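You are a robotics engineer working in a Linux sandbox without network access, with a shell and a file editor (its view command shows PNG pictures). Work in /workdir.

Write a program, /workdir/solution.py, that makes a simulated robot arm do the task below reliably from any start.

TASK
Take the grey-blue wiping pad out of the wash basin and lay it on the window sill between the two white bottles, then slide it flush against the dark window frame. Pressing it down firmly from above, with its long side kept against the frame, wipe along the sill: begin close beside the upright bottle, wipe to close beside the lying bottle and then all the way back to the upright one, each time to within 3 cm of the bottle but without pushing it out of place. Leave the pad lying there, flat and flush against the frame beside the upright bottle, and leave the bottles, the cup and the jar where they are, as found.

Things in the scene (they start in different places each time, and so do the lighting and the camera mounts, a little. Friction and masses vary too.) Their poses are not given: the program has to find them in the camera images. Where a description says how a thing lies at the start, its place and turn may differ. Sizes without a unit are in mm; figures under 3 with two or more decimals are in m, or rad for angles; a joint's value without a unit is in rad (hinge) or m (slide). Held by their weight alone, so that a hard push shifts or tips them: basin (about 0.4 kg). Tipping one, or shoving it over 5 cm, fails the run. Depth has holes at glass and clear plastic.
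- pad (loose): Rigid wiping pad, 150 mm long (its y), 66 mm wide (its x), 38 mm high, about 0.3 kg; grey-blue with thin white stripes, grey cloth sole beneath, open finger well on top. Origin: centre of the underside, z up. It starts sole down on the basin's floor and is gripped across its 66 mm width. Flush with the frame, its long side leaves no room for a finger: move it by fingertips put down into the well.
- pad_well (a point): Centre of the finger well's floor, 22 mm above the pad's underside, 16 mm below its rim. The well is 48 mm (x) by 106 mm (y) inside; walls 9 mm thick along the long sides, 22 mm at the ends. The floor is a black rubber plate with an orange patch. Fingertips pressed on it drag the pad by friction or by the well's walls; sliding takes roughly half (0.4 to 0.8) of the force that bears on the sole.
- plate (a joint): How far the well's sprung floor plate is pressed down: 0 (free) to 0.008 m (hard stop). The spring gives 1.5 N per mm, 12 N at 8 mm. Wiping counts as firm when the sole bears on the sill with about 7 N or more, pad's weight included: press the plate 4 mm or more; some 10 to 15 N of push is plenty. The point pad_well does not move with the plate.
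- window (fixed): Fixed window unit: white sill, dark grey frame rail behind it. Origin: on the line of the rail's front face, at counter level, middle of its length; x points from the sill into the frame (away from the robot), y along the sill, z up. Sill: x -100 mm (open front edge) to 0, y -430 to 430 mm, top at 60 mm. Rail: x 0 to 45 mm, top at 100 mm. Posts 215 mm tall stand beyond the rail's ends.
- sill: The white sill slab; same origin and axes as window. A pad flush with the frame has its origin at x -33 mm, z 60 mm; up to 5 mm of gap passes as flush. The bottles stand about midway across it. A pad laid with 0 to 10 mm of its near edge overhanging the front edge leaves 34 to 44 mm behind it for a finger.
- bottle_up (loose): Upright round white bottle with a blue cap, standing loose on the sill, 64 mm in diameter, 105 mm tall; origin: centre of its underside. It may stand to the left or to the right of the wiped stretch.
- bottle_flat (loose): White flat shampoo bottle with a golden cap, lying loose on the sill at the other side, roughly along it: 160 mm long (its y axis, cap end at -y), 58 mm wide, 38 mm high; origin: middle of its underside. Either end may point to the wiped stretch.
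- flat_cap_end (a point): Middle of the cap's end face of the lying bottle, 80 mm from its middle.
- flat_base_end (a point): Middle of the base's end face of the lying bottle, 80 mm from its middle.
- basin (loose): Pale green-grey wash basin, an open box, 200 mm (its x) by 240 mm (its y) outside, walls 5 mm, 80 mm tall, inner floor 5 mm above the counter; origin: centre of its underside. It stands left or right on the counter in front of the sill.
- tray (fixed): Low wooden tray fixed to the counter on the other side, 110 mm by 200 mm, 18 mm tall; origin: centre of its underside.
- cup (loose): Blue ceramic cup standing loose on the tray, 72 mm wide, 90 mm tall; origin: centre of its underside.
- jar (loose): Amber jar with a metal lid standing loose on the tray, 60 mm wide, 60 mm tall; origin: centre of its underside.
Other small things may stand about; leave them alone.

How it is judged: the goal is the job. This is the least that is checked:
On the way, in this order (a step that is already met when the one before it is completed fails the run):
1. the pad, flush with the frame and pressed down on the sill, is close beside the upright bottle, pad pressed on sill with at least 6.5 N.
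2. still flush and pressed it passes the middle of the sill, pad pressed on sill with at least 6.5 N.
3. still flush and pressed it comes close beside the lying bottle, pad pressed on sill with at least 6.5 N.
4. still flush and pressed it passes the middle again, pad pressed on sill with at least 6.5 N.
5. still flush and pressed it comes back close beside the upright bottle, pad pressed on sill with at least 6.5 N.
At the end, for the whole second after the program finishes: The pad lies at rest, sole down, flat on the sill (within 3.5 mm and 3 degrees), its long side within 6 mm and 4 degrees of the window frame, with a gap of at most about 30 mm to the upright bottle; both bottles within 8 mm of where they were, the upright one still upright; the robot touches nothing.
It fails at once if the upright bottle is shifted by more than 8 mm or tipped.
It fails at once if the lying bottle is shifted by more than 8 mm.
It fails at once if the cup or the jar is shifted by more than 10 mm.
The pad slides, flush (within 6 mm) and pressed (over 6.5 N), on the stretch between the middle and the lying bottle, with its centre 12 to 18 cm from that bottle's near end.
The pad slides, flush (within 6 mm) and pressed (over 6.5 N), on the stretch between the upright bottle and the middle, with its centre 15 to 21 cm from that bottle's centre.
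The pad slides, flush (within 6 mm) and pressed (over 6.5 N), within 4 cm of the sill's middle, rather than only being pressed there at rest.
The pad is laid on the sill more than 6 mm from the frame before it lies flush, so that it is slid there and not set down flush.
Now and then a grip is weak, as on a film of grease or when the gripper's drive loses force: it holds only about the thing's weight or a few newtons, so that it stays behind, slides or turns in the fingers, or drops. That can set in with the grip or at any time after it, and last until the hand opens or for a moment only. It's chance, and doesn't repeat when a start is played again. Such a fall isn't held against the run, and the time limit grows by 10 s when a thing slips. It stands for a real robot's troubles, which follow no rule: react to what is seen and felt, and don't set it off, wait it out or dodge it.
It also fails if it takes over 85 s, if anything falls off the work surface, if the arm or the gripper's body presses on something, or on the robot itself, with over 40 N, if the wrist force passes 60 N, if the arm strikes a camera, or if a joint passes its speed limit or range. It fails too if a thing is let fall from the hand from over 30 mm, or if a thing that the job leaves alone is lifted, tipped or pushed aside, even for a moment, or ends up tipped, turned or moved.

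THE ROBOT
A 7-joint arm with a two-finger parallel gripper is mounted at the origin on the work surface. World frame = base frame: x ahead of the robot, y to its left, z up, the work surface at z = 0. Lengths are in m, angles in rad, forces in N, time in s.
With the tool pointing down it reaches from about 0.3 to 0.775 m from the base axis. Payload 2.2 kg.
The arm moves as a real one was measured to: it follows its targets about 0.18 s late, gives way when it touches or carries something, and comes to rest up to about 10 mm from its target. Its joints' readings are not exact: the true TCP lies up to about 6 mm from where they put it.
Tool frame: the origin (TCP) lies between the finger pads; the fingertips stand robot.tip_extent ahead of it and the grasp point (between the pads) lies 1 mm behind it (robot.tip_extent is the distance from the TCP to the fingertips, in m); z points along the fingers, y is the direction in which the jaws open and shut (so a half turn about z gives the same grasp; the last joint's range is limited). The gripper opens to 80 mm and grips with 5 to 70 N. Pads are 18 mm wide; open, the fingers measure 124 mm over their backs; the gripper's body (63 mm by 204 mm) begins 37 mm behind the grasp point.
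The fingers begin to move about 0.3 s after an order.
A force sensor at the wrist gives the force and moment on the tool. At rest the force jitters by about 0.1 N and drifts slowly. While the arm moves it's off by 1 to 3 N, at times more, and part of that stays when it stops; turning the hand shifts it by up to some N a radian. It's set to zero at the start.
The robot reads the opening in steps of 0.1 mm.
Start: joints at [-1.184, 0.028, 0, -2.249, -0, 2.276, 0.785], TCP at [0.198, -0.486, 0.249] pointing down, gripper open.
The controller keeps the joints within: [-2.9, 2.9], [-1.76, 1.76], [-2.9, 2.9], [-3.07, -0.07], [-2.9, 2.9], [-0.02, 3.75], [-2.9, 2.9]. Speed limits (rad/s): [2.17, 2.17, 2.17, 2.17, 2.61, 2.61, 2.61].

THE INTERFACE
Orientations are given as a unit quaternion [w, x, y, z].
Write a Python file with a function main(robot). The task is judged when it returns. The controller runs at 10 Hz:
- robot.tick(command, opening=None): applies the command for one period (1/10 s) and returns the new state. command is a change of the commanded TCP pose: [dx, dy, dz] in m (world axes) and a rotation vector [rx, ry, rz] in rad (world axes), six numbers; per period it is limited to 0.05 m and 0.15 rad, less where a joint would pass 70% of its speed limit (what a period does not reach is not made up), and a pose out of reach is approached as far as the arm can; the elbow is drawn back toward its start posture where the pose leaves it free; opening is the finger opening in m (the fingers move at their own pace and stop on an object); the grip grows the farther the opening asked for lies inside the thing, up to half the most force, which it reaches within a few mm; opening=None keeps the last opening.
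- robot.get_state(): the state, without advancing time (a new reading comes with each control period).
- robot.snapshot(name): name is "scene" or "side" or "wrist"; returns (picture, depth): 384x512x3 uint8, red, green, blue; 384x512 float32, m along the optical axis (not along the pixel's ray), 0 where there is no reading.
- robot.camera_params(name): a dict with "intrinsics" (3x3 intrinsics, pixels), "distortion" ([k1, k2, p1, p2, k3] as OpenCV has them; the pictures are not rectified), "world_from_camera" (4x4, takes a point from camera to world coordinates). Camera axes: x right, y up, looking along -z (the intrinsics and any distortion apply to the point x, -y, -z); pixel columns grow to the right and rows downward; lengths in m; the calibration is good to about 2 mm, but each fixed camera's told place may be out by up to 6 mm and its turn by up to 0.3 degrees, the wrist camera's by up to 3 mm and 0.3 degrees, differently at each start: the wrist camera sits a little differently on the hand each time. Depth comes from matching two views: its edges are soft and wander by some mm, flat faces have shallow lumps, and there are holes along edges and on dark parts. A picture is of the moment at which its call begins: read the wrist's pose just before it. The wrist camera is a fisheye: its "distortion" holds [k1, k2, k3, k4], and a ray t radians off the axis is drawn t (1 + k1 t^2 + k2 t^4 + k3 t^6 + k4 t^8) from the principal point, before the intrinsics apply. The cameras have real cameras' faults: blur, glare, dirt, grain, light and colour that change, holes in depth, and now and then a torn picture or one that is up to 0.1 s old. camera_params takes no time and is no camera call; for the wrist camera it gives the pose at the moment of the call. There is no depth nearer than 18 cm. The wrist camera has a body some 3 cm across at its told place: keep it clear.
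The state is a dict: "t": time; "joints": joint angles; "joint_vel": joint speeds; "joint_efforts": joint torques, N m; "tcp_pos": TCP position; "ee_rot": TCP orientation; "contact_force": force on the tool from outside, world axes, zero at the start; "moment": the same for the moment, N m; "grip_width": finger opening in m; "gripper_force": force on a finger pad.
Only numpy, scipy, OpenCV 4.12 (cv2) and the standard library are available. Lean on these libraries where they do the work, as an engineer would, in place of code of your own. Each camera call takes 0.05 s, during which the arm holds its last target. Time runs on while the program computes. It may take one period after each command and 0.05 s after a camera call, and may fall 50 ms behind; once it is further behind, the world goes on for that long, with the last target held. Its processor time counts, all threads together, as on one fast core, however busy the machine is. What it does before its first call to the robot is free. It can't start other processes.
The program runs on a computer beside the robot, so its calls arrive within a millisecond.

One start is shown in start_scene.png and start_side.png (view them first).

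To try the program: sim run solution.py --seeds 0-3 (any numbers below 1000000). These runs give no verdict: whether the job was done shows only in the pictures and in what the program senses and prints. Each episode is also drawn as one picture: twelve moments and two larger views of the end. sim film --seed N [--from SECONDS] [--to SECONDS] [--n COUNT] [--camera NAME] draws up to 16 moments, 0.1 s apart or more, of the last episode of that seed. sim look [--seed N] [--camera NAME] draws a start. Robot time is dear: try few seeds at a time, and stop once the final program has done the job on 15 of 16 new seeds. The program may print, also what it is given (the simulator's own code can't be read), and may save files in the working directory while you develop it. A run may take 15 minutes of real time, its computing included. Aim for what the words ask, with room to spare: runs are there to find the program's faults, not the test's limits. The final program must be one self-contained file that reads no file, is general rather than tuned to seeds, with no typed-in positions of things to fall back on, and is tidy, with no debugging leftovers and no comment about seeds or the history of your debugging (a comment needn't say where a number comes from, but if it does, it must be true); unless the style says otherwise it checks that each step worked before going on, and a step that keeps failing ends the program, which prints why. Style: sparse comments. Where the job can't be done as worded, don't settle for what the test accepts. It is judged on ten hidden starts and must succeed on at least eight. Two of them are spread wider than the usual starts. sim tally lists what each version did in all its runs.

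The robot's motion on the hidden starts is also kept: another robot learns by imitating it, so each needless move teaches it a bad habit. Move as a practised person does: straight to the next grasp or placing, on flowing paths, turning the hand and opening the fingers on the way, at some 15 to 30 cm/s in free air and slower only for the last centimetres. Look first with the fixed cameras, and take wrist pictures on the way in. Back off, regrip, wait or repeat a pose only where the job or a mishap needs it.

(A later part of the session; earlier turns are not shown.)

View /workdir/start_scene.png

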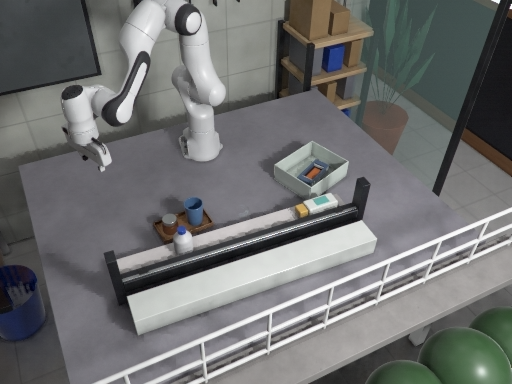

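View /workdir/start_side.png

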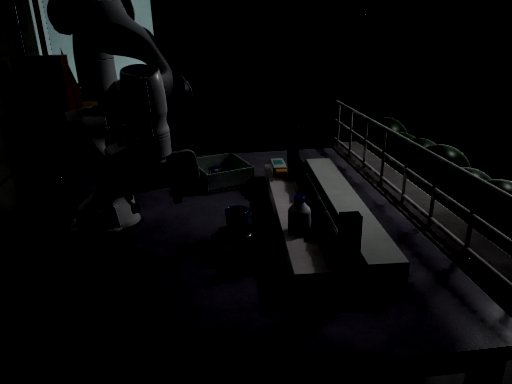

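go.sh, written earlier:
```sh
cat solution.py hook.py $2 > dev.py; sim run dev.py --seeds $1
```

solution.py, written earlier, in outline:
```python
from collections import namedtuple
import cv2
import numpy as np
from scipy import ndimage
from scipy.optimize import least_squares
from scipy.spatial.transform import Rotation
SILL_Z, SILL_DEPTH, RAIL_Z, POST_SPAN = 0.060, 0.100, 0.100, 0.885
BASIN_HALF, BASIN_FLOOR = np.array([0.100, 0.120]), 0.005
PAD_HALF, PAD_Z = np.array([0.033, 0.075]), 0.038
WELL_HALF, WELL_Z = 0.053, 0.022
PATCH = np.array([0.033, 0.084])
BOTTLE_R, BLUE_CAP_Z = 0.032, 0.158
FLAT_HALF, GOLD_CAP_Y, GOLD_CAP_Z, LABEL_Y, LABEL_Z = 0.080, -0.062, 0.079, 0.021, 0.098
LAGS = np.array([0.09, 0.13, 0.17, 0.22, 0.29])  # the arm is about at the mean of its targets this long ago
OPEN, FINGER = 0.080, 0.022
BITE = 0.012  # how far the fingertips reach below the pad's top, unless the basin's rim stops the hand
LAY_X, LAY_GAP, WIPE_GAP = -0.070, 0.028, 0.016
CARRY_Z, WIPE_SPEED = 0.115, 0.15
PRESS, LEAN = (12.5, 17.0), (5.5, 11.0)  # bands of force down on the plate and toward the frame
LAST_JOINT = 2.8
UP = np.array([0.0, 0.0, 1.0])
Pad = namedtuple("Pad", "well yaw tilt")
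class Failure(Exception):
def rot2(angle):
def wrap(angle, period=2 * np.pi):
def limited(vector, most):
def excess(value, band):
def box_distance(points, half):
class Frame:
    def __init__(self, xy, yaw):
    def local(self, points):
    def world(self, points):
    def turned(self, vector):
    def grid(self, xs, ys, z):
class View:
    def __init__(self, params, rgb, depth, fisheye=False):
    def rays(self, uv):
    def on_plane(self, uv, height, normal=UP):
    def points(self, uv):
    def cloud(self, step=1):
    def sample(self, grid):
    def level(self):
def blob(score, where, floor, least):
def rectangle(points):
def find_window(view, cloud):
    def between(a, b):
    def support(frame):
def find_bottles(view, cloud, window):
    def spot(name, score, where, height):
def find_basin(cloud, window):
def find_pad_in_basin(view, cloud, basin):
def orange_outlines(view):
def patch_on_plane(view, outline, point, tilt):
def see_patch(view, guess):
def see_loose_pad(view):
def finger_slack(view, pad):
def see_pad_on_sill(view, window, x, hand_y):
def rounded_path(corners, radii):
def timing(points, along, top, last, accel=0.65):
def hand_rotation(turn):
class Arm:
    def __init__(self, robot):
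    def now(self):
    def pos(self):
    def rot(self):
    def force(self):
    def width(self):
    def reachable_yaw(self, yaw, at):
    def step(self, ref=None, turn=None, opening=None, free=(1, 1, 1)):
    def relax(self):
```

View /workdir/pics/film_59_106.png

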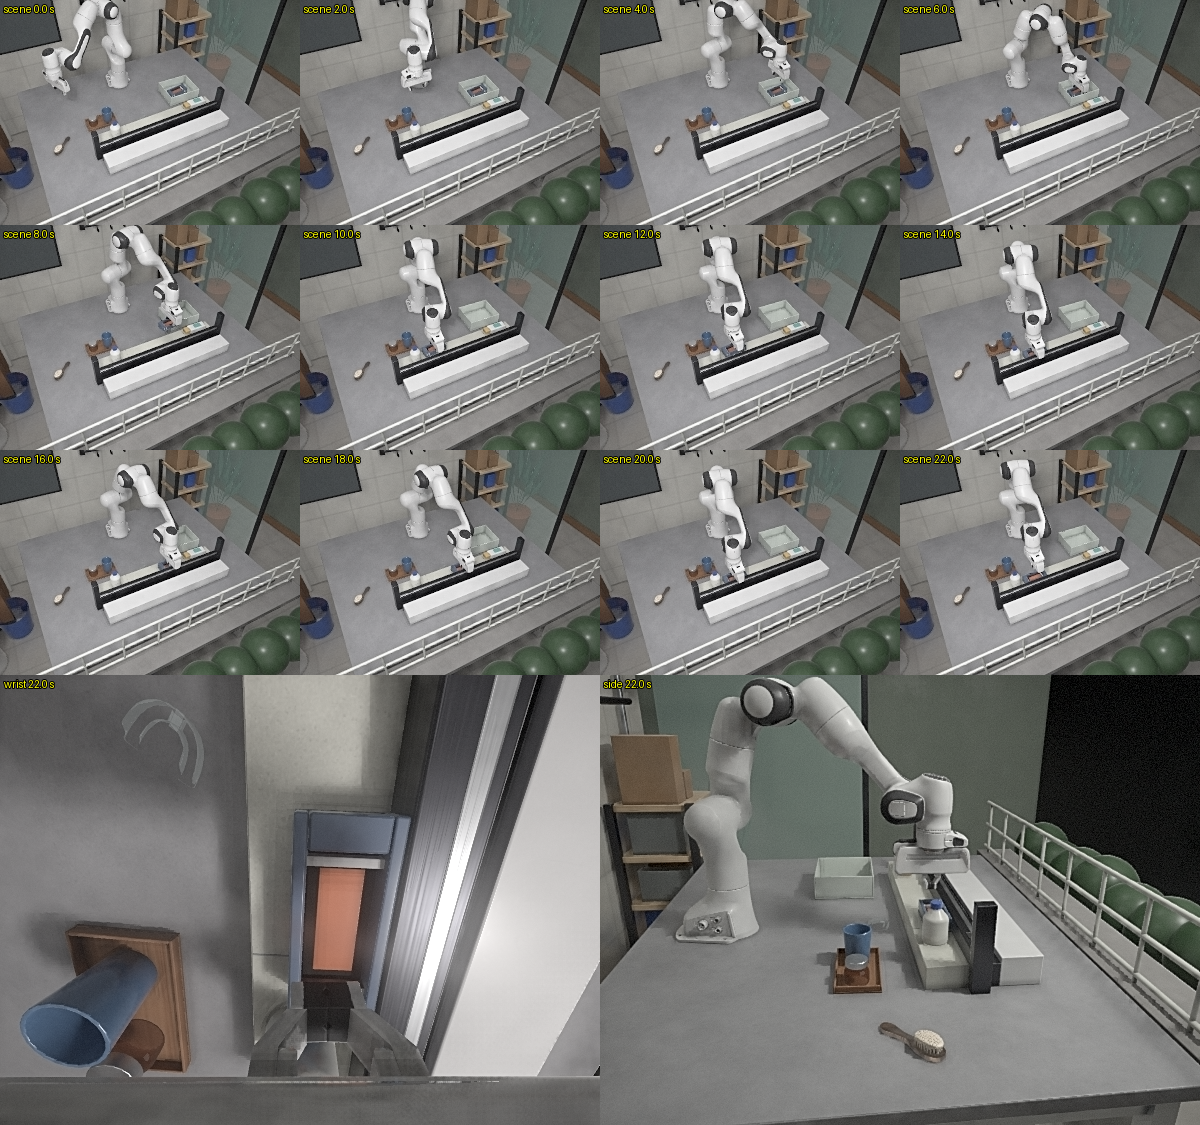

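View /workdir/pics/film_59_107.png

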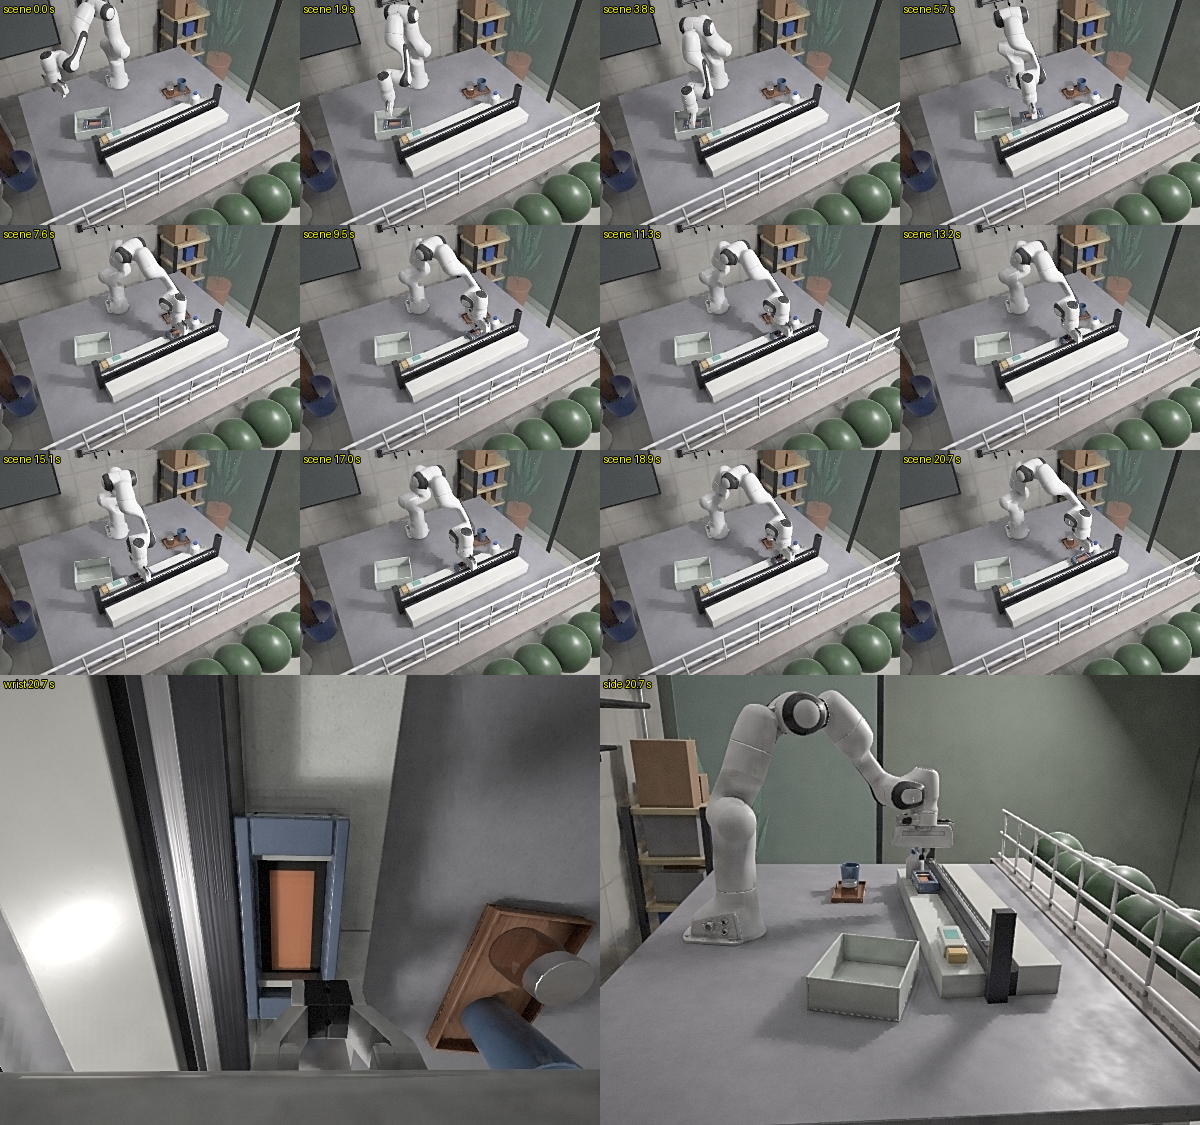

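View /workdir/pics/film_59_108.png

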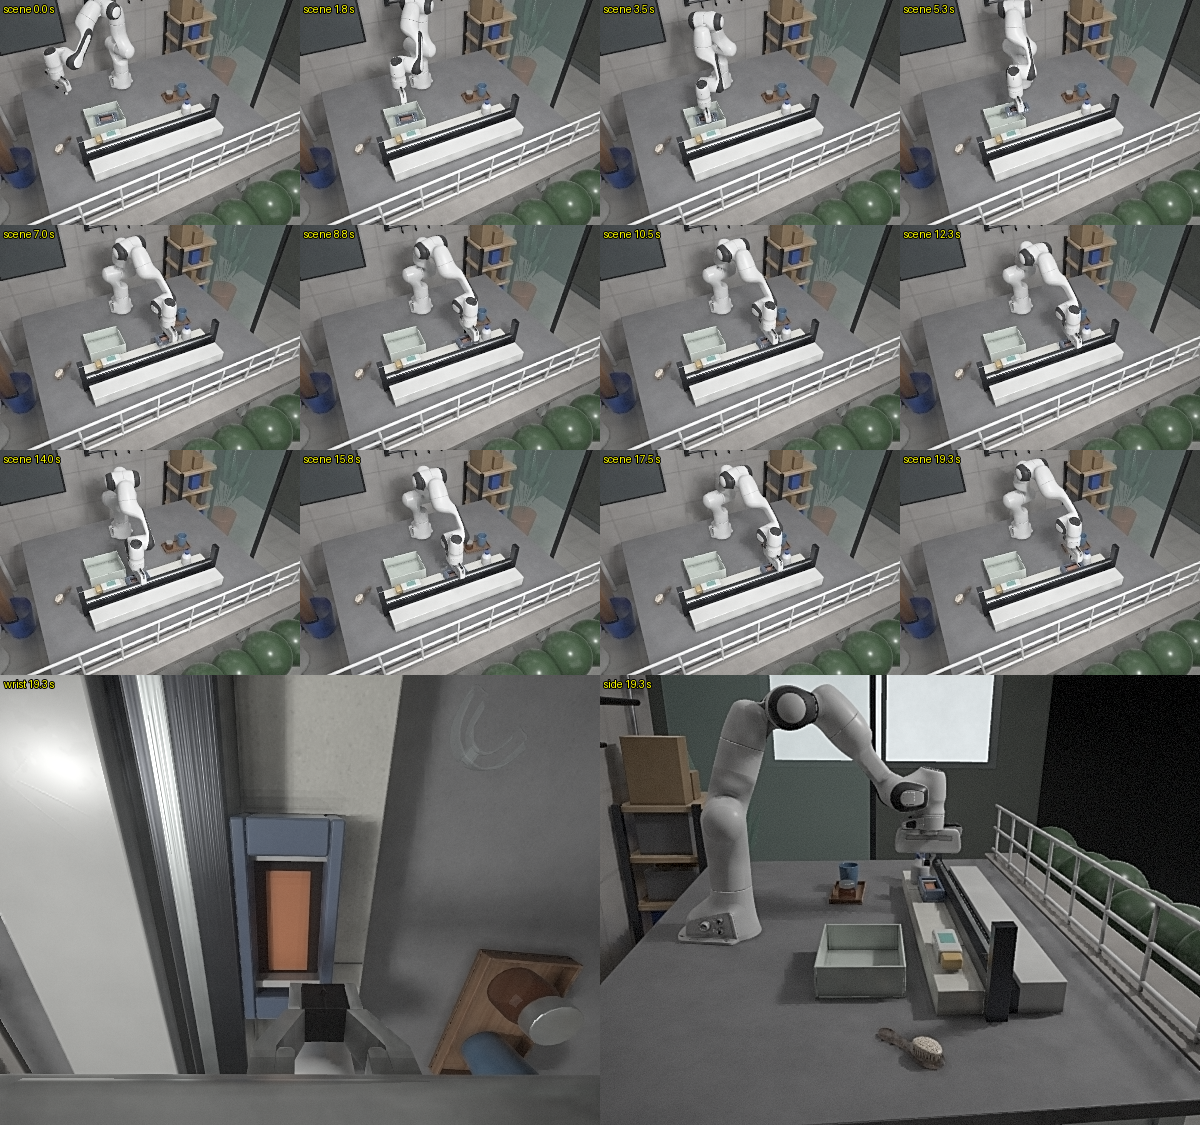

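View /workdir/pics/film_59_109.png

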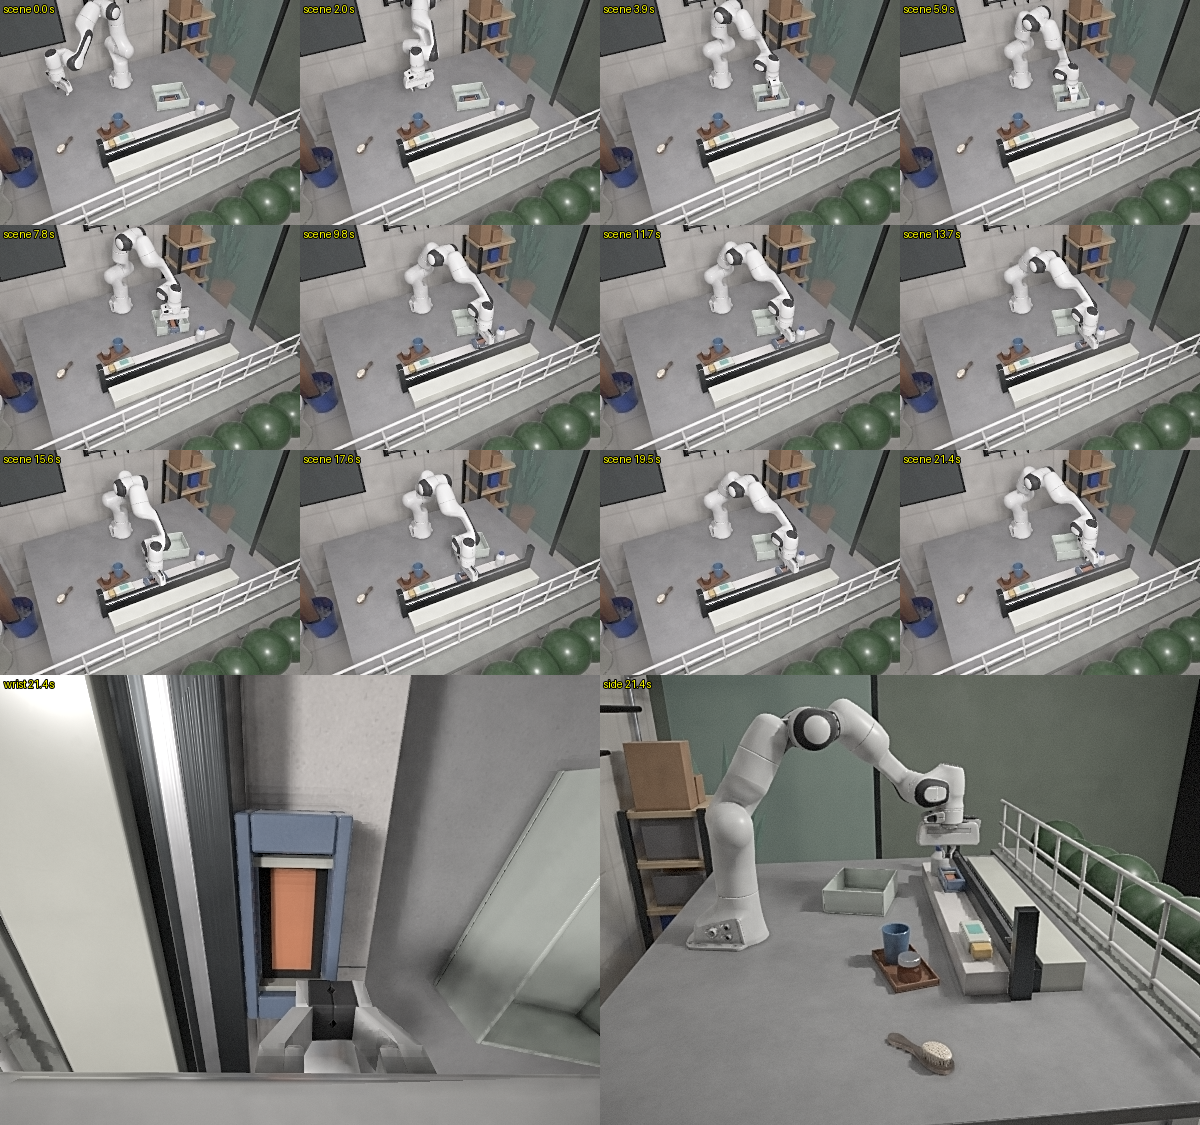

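```bash
cd /workdir && cat after.py summ.py > x.py; bash go.sh 110-115 x.py
```

```text
seed 110: ran (24.47 s, 0.17 s of it while the program computed)
  peaks (forces smoothed over 0.04 s; joint_speed as a share of its limit): {'wrist_N': 26.17, 'joint_speed': 0.3}
  printed:
    STROKE z 9.6..18.9 lean 0.5..15.8 drag 5.9 xback 0.5 zrange 0.8 miss 0/38 q7 0.79
      grip min 35 hang 39.0 {'grasp': 5.9, 'carry': 4.2, 'relea': 1.0, 'enter': 2.0, 'make_': 1.2, 'strok': 5.4, 'leave': 0.9}
    REST [[1.0, 3.7, 2.0], [-1.0, 5.6, 7.0]]
    CHECK t=21.2 gap 19.6  to frame 0.2  yaw -1.1  cap-scene dy -13.9 edge dx 1.0
    d/r6032.pkl
seed 111: ran (21.97 s, 0.17 s of it while the program computed)
  peaks (forces smoothed over 0.04 s; joint_speed as a share of its limit): {'wrist_N': 26.26, 'joint_speed': 0.52}
  printed:
    STROKE z 9.8..20.4 lean 2.2..15.2 drag 5.0 xback 0.4 zrange 1.0 miss 0/34 q7 2.86
      grip min 35 hang 36.5 {'grasp': 5.4, 'carry': 3.0, 'relea': 1.0, 'enter': 2.0, 'make_': 1.1, 'strok': 4.9, 'leave': 0.9}
    REST [[-1.0, 2.1, 0.0], [1.0, 1.9, -4.0]]
    CHECK t=18.7 gap 9.4  to frame 1.3  yaw -1.0  cap-scene dy 0.9 edge dx 11.0
    d/r1288.pkl
seed 112: ran (23.01 s, 0.16 s of it while the program computed)
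  peaks (forces smoothed over 0.04 s; joint_speed as a share of its limit): {'wrist_N': 25.07, 'joint_speed': 0.45}
  printed:
    STROKE z 10.0..18.8 lean 1.2..15.2 drag 5.0 xback 0.4 zrange 1.0 miss 0/36 q7 2.67
      grip min 35 hang 36.8 {'grasp': 6.1, 'carry': 3.1, 'relea': 1.0, 'enter': 1.6, 'make_': 1.1, 'strok': 5.3, 'leave': 1.0}
    REST [[-1.0, 3.6, -1.0], [1.0, 3.1, -3.0]]
    CHECK t=19.8 gap 12.7  to frame 0.8  yaw -1.4  cap-scene dy -0.1 edge dx 4.0
    d/r9096.pkl
seed 113: ran (21.52 s, 0.17 s of it while the program computed)
  peaks (forces smoothed over 0.04 s; joint_speed as a share of its limit): {'wrist_N': 26.14, 'joint_speed': 0.43}
  printed:
    STROKE z 10.0..19.7 lean 1.1..15.7 drag 6.8 xback 0.3 zrange 0.8 miss 0/34 q7 0.79
      grip min 35 hang 37.9 {'grasp': 4.6, 'carry': 2.9, 'relea': 1.0, 'enter': 2.0, 'make_': 1.2, 'strok': 5.0, 'leave': 0.9}
    REST [[1.0, 5.6, 0.0], [-1.0, 1.9, 4.0]]
    CHECK t=18.3 gap 14.8  to frame 0.5  yaw -2.0  cap-scene dy -9.9 edge dx 11.0
    d/r7382.pkl
seed 114: ran (21.54 s, 0.14 s of it while the program computed)
  peaks (forces smoothed over 0.04 s; joint_speed as a share of its limit): {'wrist_N': 25.28, 'joint_speed': 0.5}
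  printed:
    STROKE z 10.7..18.9 lean 0.9..14.8 drag 5.4 xback 0.4 zrange 0.7 miss 0/32 q7 2.86
      grip min 35 hang 37.0 {'grasp': 4.9, 'carry': 3.1, 'relea': 1.0, 'enter': 2.0, 'make_': 1.1, 'strok': 4.6, 'leave': 1.0}
    REST [[-1.0, 2.4, 3.0], [1.0, 3.7, 1.0]]
    CHECK t=18.3 gap 10.4  to frame 0.9  yaw -1.7  cap-scene dy -2.9 edge dx 8.0
    d/r8121.pkl
seed 115: ran (21.78 s, 0.13 s of it while the program computed)
  peaks (forces smoothed over 0.04 s; joint_speed as a share of its limit): {'wrist_N': 26.46, 'joint_speed': 0.45}
  printed:
    STROKE z 9.2..20.8 lean 1.5..15.1 drag 4.5 xback 0.3 zrange 1.3 miss 0/36 q7 0.79
      grip min 35 hang 37.9 {'grasp': 4.5, 'carry': 3.4, 'relea': 1.0, 'enter': 1.9, 'make_': 0.8, 'strok': 5.3, 'leave': 0.9}
    REST [[1.0, 2.0, -12.0], [-1.0, 3.9, -7.0]]
    CHECK t=18.5 gap 13.8  to frame 1.0  yaw -1.8  cap-scene dy 1.1 edge dx -3.0
    d/r3021.pkl
seed 110 drawn, picture: /workdir/pics/film_65_110.png
seed 111 drawn, picture: /workdir/pics/film_65_111.png
seed 112 drawn, picture: /workdir/pics/film_65_112.png
seed 113 drawn, picture: /workdir/pics/film_65_113.png
seed 114 drawn, picture: /workdir/pics/film_65_114.png
seed 115 drawn, picture: /workdir/pics/film_65_115.png
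6 run
```

```bash
cd /workdir && cat > moved.py <<'E'
import pickle,cv2,numpy as np
from solution import *
rows=[]
for r in (6032,1288,9096,7382,8121,3021):
    d=pickle.load(open('d/r%d.pkl'%r,'rb')); I=d['info']; W=Frame(*I['window']); s=I['side']
    P=[p for p in d['P'] if p[0]=='scene']
    def top(ps,ys):
        im=np.median([cv2.imdecode(p[3],1) for p in ps],0)
        return im
    a,b=top(P[:3],0),top(P[-3:],0); V=View(P[0][2],a,None); tiles=[]; out=[]
    for y,z in ((I['home_y']+s*.123,.15),(I['far_y']-s*.171,.09)):
        g=W.grid(np.arange(-.095,-.005,.0005),y+np.arange(-.05,.05,.0005)*(1 if z>.1 else 1.8),z)
        V.rgb=a.astype('f4'); A=V.sample(g); V.rgb=b.astype('f4'); B=V.sample(g); tiles+=[A,B]
        def c(X):
            R,G,Bl=np.moveaxis(X/np.percentile(X,90,axis=(0,1)),-1,0); sc=Bl-(R+G)/2 if z>.1 else (G+Bl)/2-R
            l,n=ndimage.label(sc>.5*sc.max()); m=l==l.flat[sc.argmax()]; return W.local(g[m].mean(0))[:2]
        out.append(np.round((c(B)-c(A))*1e3,1).tolist())
    print(r,'upright, lying moved (mm):',out); rows.append(np.hstack(tiles))
cv2.imwrite('d/t.png',np.nan_to_num(np.vstack(rows))[...,::-1].astype('u1'))
E
python3 moved.py; python3 - <<'E'
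import cv2,numpy as np
ims=[cv2.imread('/workdir/pics/film_65_%d.png'%s)[675:] for s in range(110,116)]
ims=[cv2.resize(i,None,fx=.7,fy=.7,interpolation=cv2.INTER_AREA) for i in ims]
cv2.imwrite('/workdir/d/e.png',np.vstack([np.hstack(ims[i:i+2]) for i in (0,2,4)]))
E
sim tally | tail -15
```

View /workdir/d/t.png

View /workdir/d/e.png

```text
6032 upright, lying moved (mm): [[-0.3, -0.1], [0.9, 0.1]]
1288 upright, lying moved (mm): [[1.1, 0.7], [0.2, 0.1]]
9096 upright, lying moved (mm): [[0.0, 0.2], [0.1, -0.4]]
7382 upright, lying moved (mm): [[0.0, -0.0], [-0.6, 0.1]]
8121 upright, lying moved (mm): [[0.9, -0.1], [0.0, -0.2]]
3021 upright, lying moved (mm): [[-0.1, 0.4], [-0.2, -0.6]]
versions 1-15: 38 runs
version 16, dev.py: 1 runs, on seeds 31; peak wrist force 26 N, highest fall 90 mm, largest shift of a thing to be left alone 0 mm
version 17, dev.py: 1 runs, on seeds 32; peak wrist force 26 N, highest fall 25 mm, largest shift of a thing to be left alone 1 mm
version 18, dev.py: 1 runs, on seeds 33; peak wrist force 20 N, highest fall 57 mm, largest shift of a thing to be left alone 10 mm
version 19, dev.py: 1 runs, on seeds 33; peak wrist force 26 N, highest fall 0 mm, largest shift of a thing to be left alone 0 mm
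version 20, dev.py: 1 runs, on seeds 20; peak wrist force 26 N, highest fall 0 mm, largest shift of a thing to be left alone 0 mm
version 21, dev.py: 1 runs, on seeds 32; peak wrist force 25 N, highest fall 77 mm, largest shift of a thing to be left alone 3 mm
version 22, dev.py: 2 runs, on seeds 0,5; peak wrist force 26 N, highest fall 27 mm, largest shift of a thing to be left alone 1 mm
version 23, dev.py: 1 runs, on seeds 4; peak wrist force 27 N, highest fall 26 mm, largest shift of a thing to be left alone 73 mm
version 24, dev.py: 1 runs, on seeds 4; peak wrist force 11 N, highest fall 26 mm, largest shift of a thing to be left alone 19 mm
version 25, dev.py: 1 runs, on seeds 4; peak wrist force 12 N, highest fall 24 mm, largest shift of a thing to be left alone 4 mm
version 26, solution.py as it stands: 10 runs, on seeds 100-109; peak wrist force 28 N, highest fall 0 mm, largest shift of a thing to be left alone 3 mm
version 27, dev.py: 6 runs, on seeds 110-115; peak wrist force 26 N, highest fall 0 mm, largest shift of a thing to be left alone 2 mm
```

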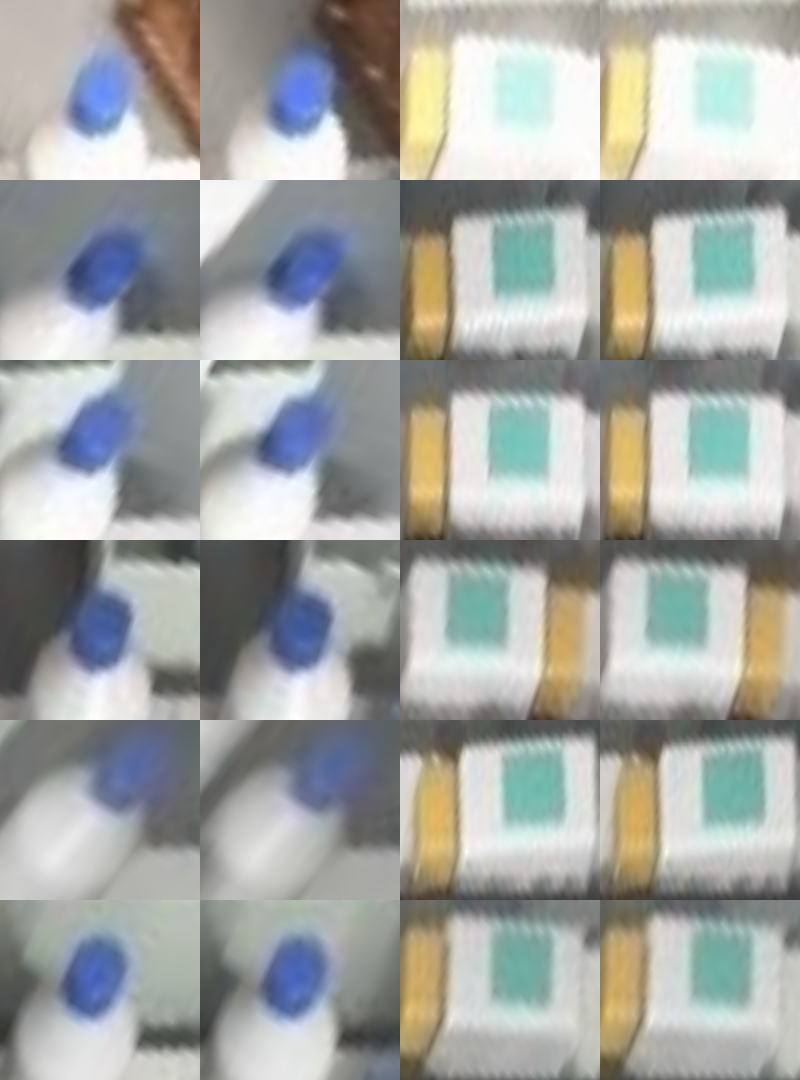

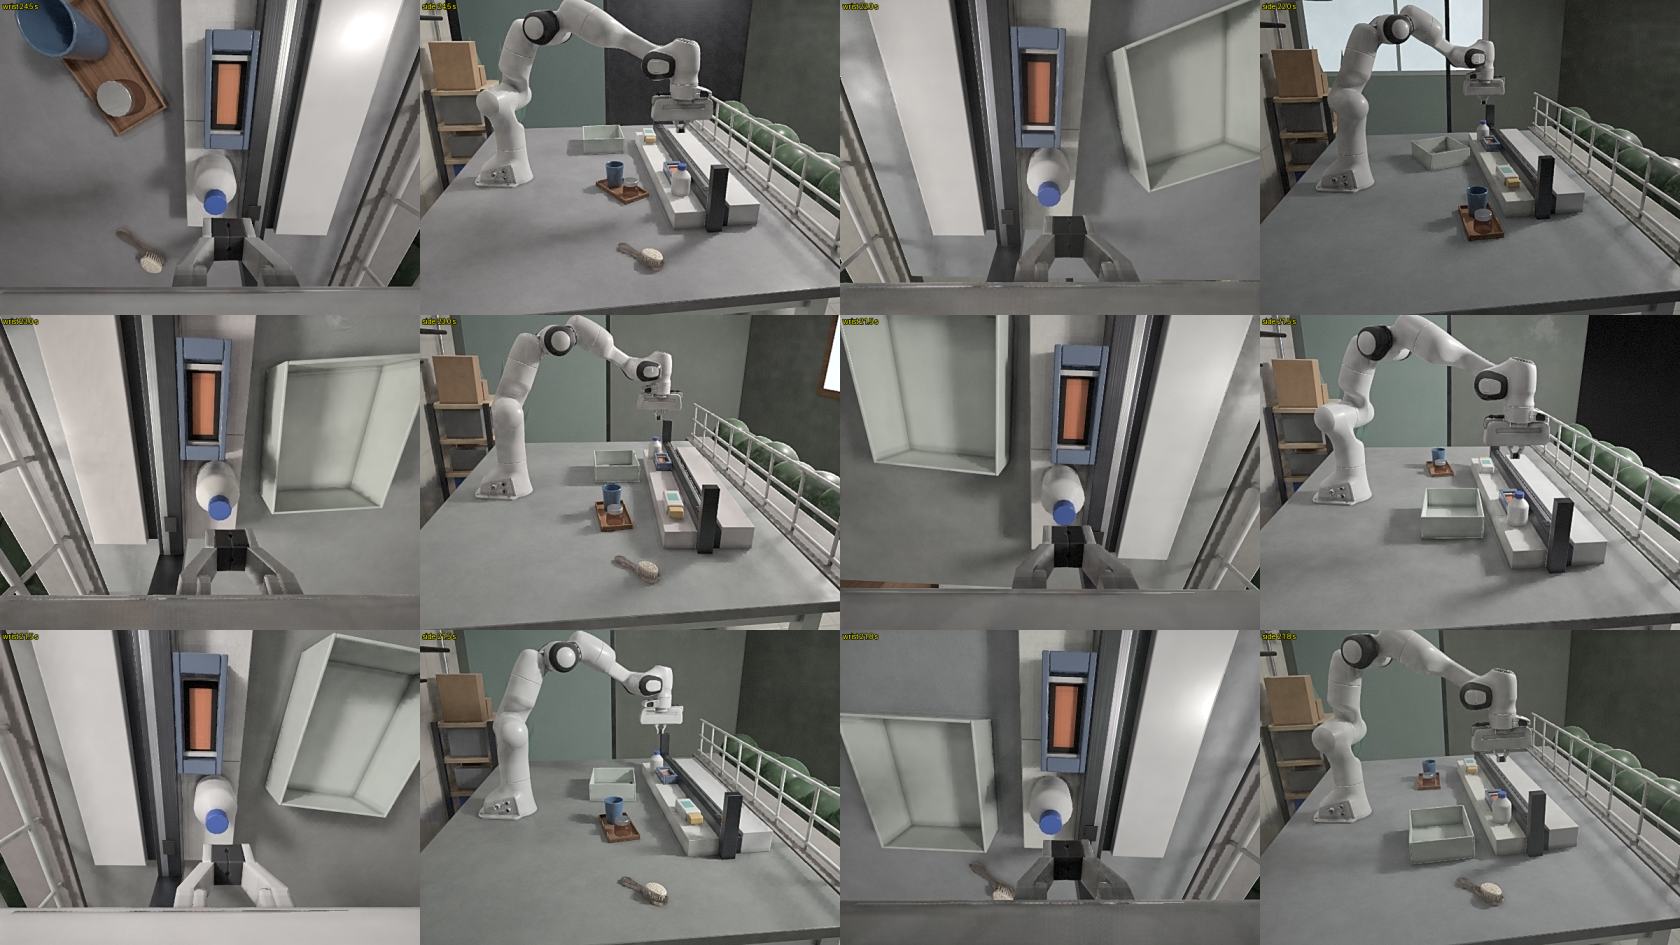

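```bash
cd /workdir && sim tally | head -8; sim tally --help 2>&1 | head; python3 - <<'E'
import pickle,cv2,numpy as np
rows=[]
for r in (6032,1288,9096,7382,8121,3021):
    P=[p for p in pickle.load(open('d/r%d.pkl'%r,'rb'))['P'] if p[0]=='scene']
    rows.append([np.median([cv2.imdecode(p[3],0) for p in q],0) for q in (P[:3],P[-3:])])
ims=[]
for a,b in rows:
    hp=lambda x:x/cv2.GaussianBlur(x,(0,0),6)
    ims.append(np.clip(128+250*(hp(a+5)-hp(b+5)),0,255)[110:300,90:400])
cv2.imwrite('d/t.png',cv2.resize(np.vstack([np.hstack(ims[i:i+2]) for i in (0,2,4)]),None,fx=2,fy=2))
E
python3 -m py_compile solution.py && grep -n "#" solution.py
```

View /workdir/d/t.png

```text
versions 1-15: 38 runs
version 16, dev.py: 1 runs, on seeds 31; peak wrist force 26 N, highest fall 90 mm, largest shift of a thing to be left alone 0 mm
version 17, dev.py: 1 runs, on seeds 32; peak wrist force 26 N, highest fall 25 mm, largest shift of a thing to be left alone 1 mm
version 18, dev.py: 1 runs, on seeds 33; peak wrist force 20 N, highest fall 57 mm, largest shift of a thing to be left alone 10 mm
version 19, dev.py: 1 runs, on seeds 33; peak wrist force 26 N, highest fall 0 mm, largest shift of a thing to be left alone 0 mm
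version 20, dev.py: 1 runs, on seeds 20; peak wrist force 26 N, highest fall 0 mm, largest shift of a thing to be left alone 0 mm
version 21, dev.py: 1 runs, on seeds 32; peak wrist force 25 N, highest fall 77 mm, largest shift of a thing to be left alone 3 mm
version 22, dev.py: 2 runs, on seeds 0,5; peak wrist force 26 N, highest fall 27 mm, largest shift of a thing to be left alone 1 mm
usage: sim tally [-h] [program]

positional arguments:
  program

options:
  -h, --help  show this help message and exit
20:LAGS = np.array([0.09, 0.13, 0.17, 0.22, 0.29])  # the arm is about at the mean of its targets this long ago
22:BITE = 0.012  # how far the fingertips reach below the pad's top, unless the basin's rim stops the hand
25:PRESS, LEAN = (12.5, 17.0), (5.5, 11.0)  # bands of force down on the plate and toward the frame
29:# Centre of the well's floor, yaw, and the rotation vector that tips the pad out of level.
167:    # The rail's top edge: where the picture first turns from the white sill to dark.
232:        part &= r - b > 0.35 * np.percentile((r - b)[part], 75)  # leaves out the glare around it
468:        # On the sill the wrist camera must face away from the upright bottle, or it could strike the cap.
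504:                # Next to a wall, that finger goes down the middle of its gap.
543:        # Round the bottles, and get over the sill early, where a dropped pad lands flat.
691:            # Slower than this floor, the pad would stick and jump.
[ WARN:0@0.276] global loadsave.cpp:1063 imwrite_ Unsupported depth image for selected encoder is fallbacked to CV_8U.
```

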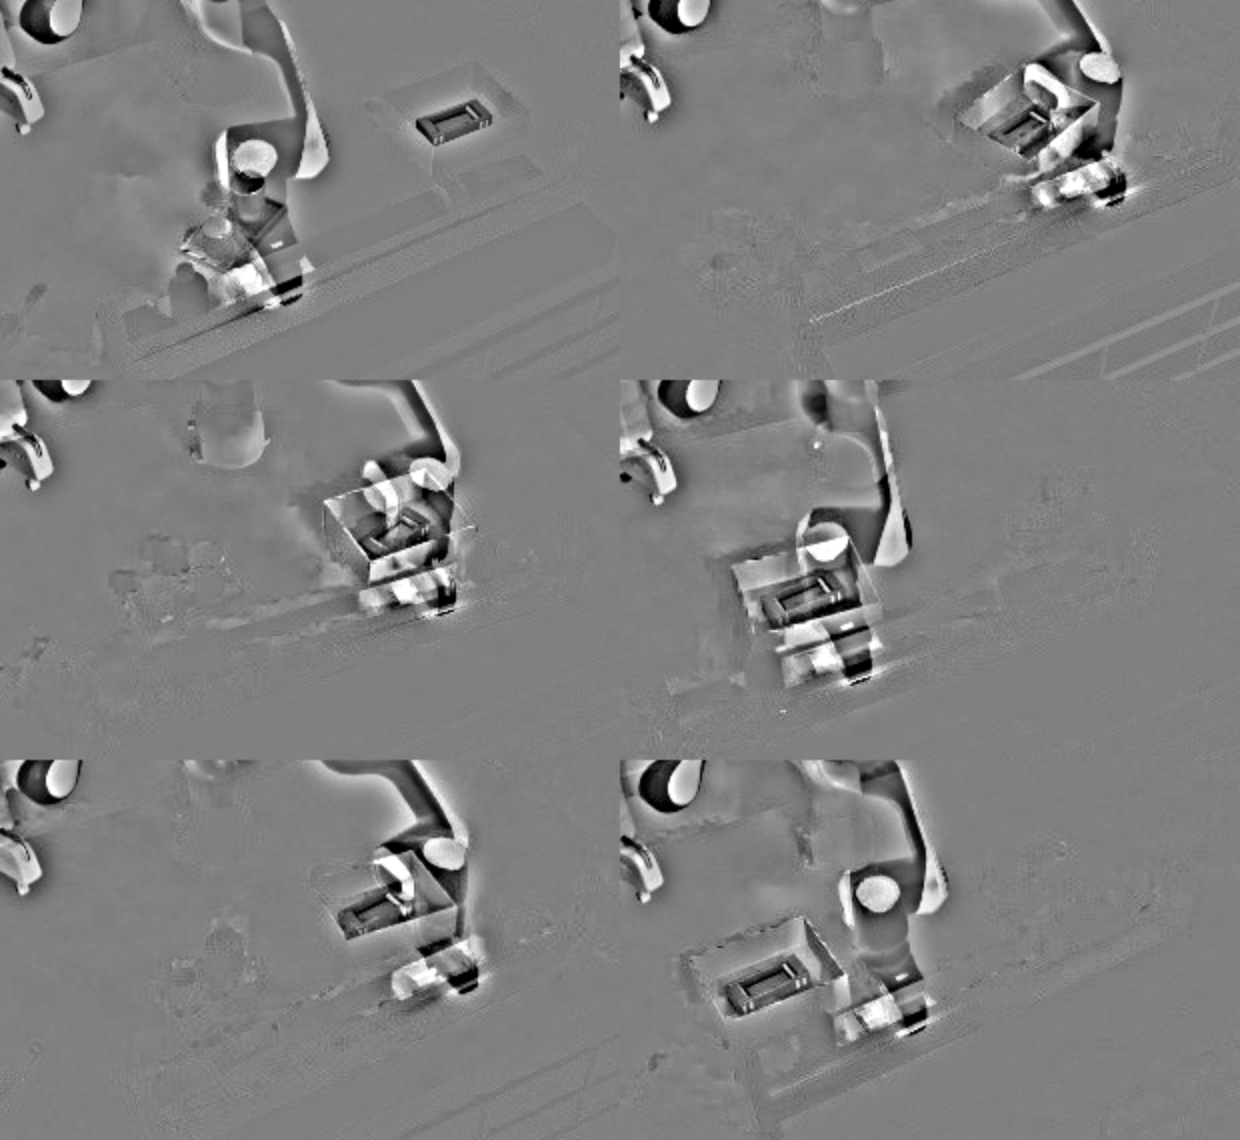

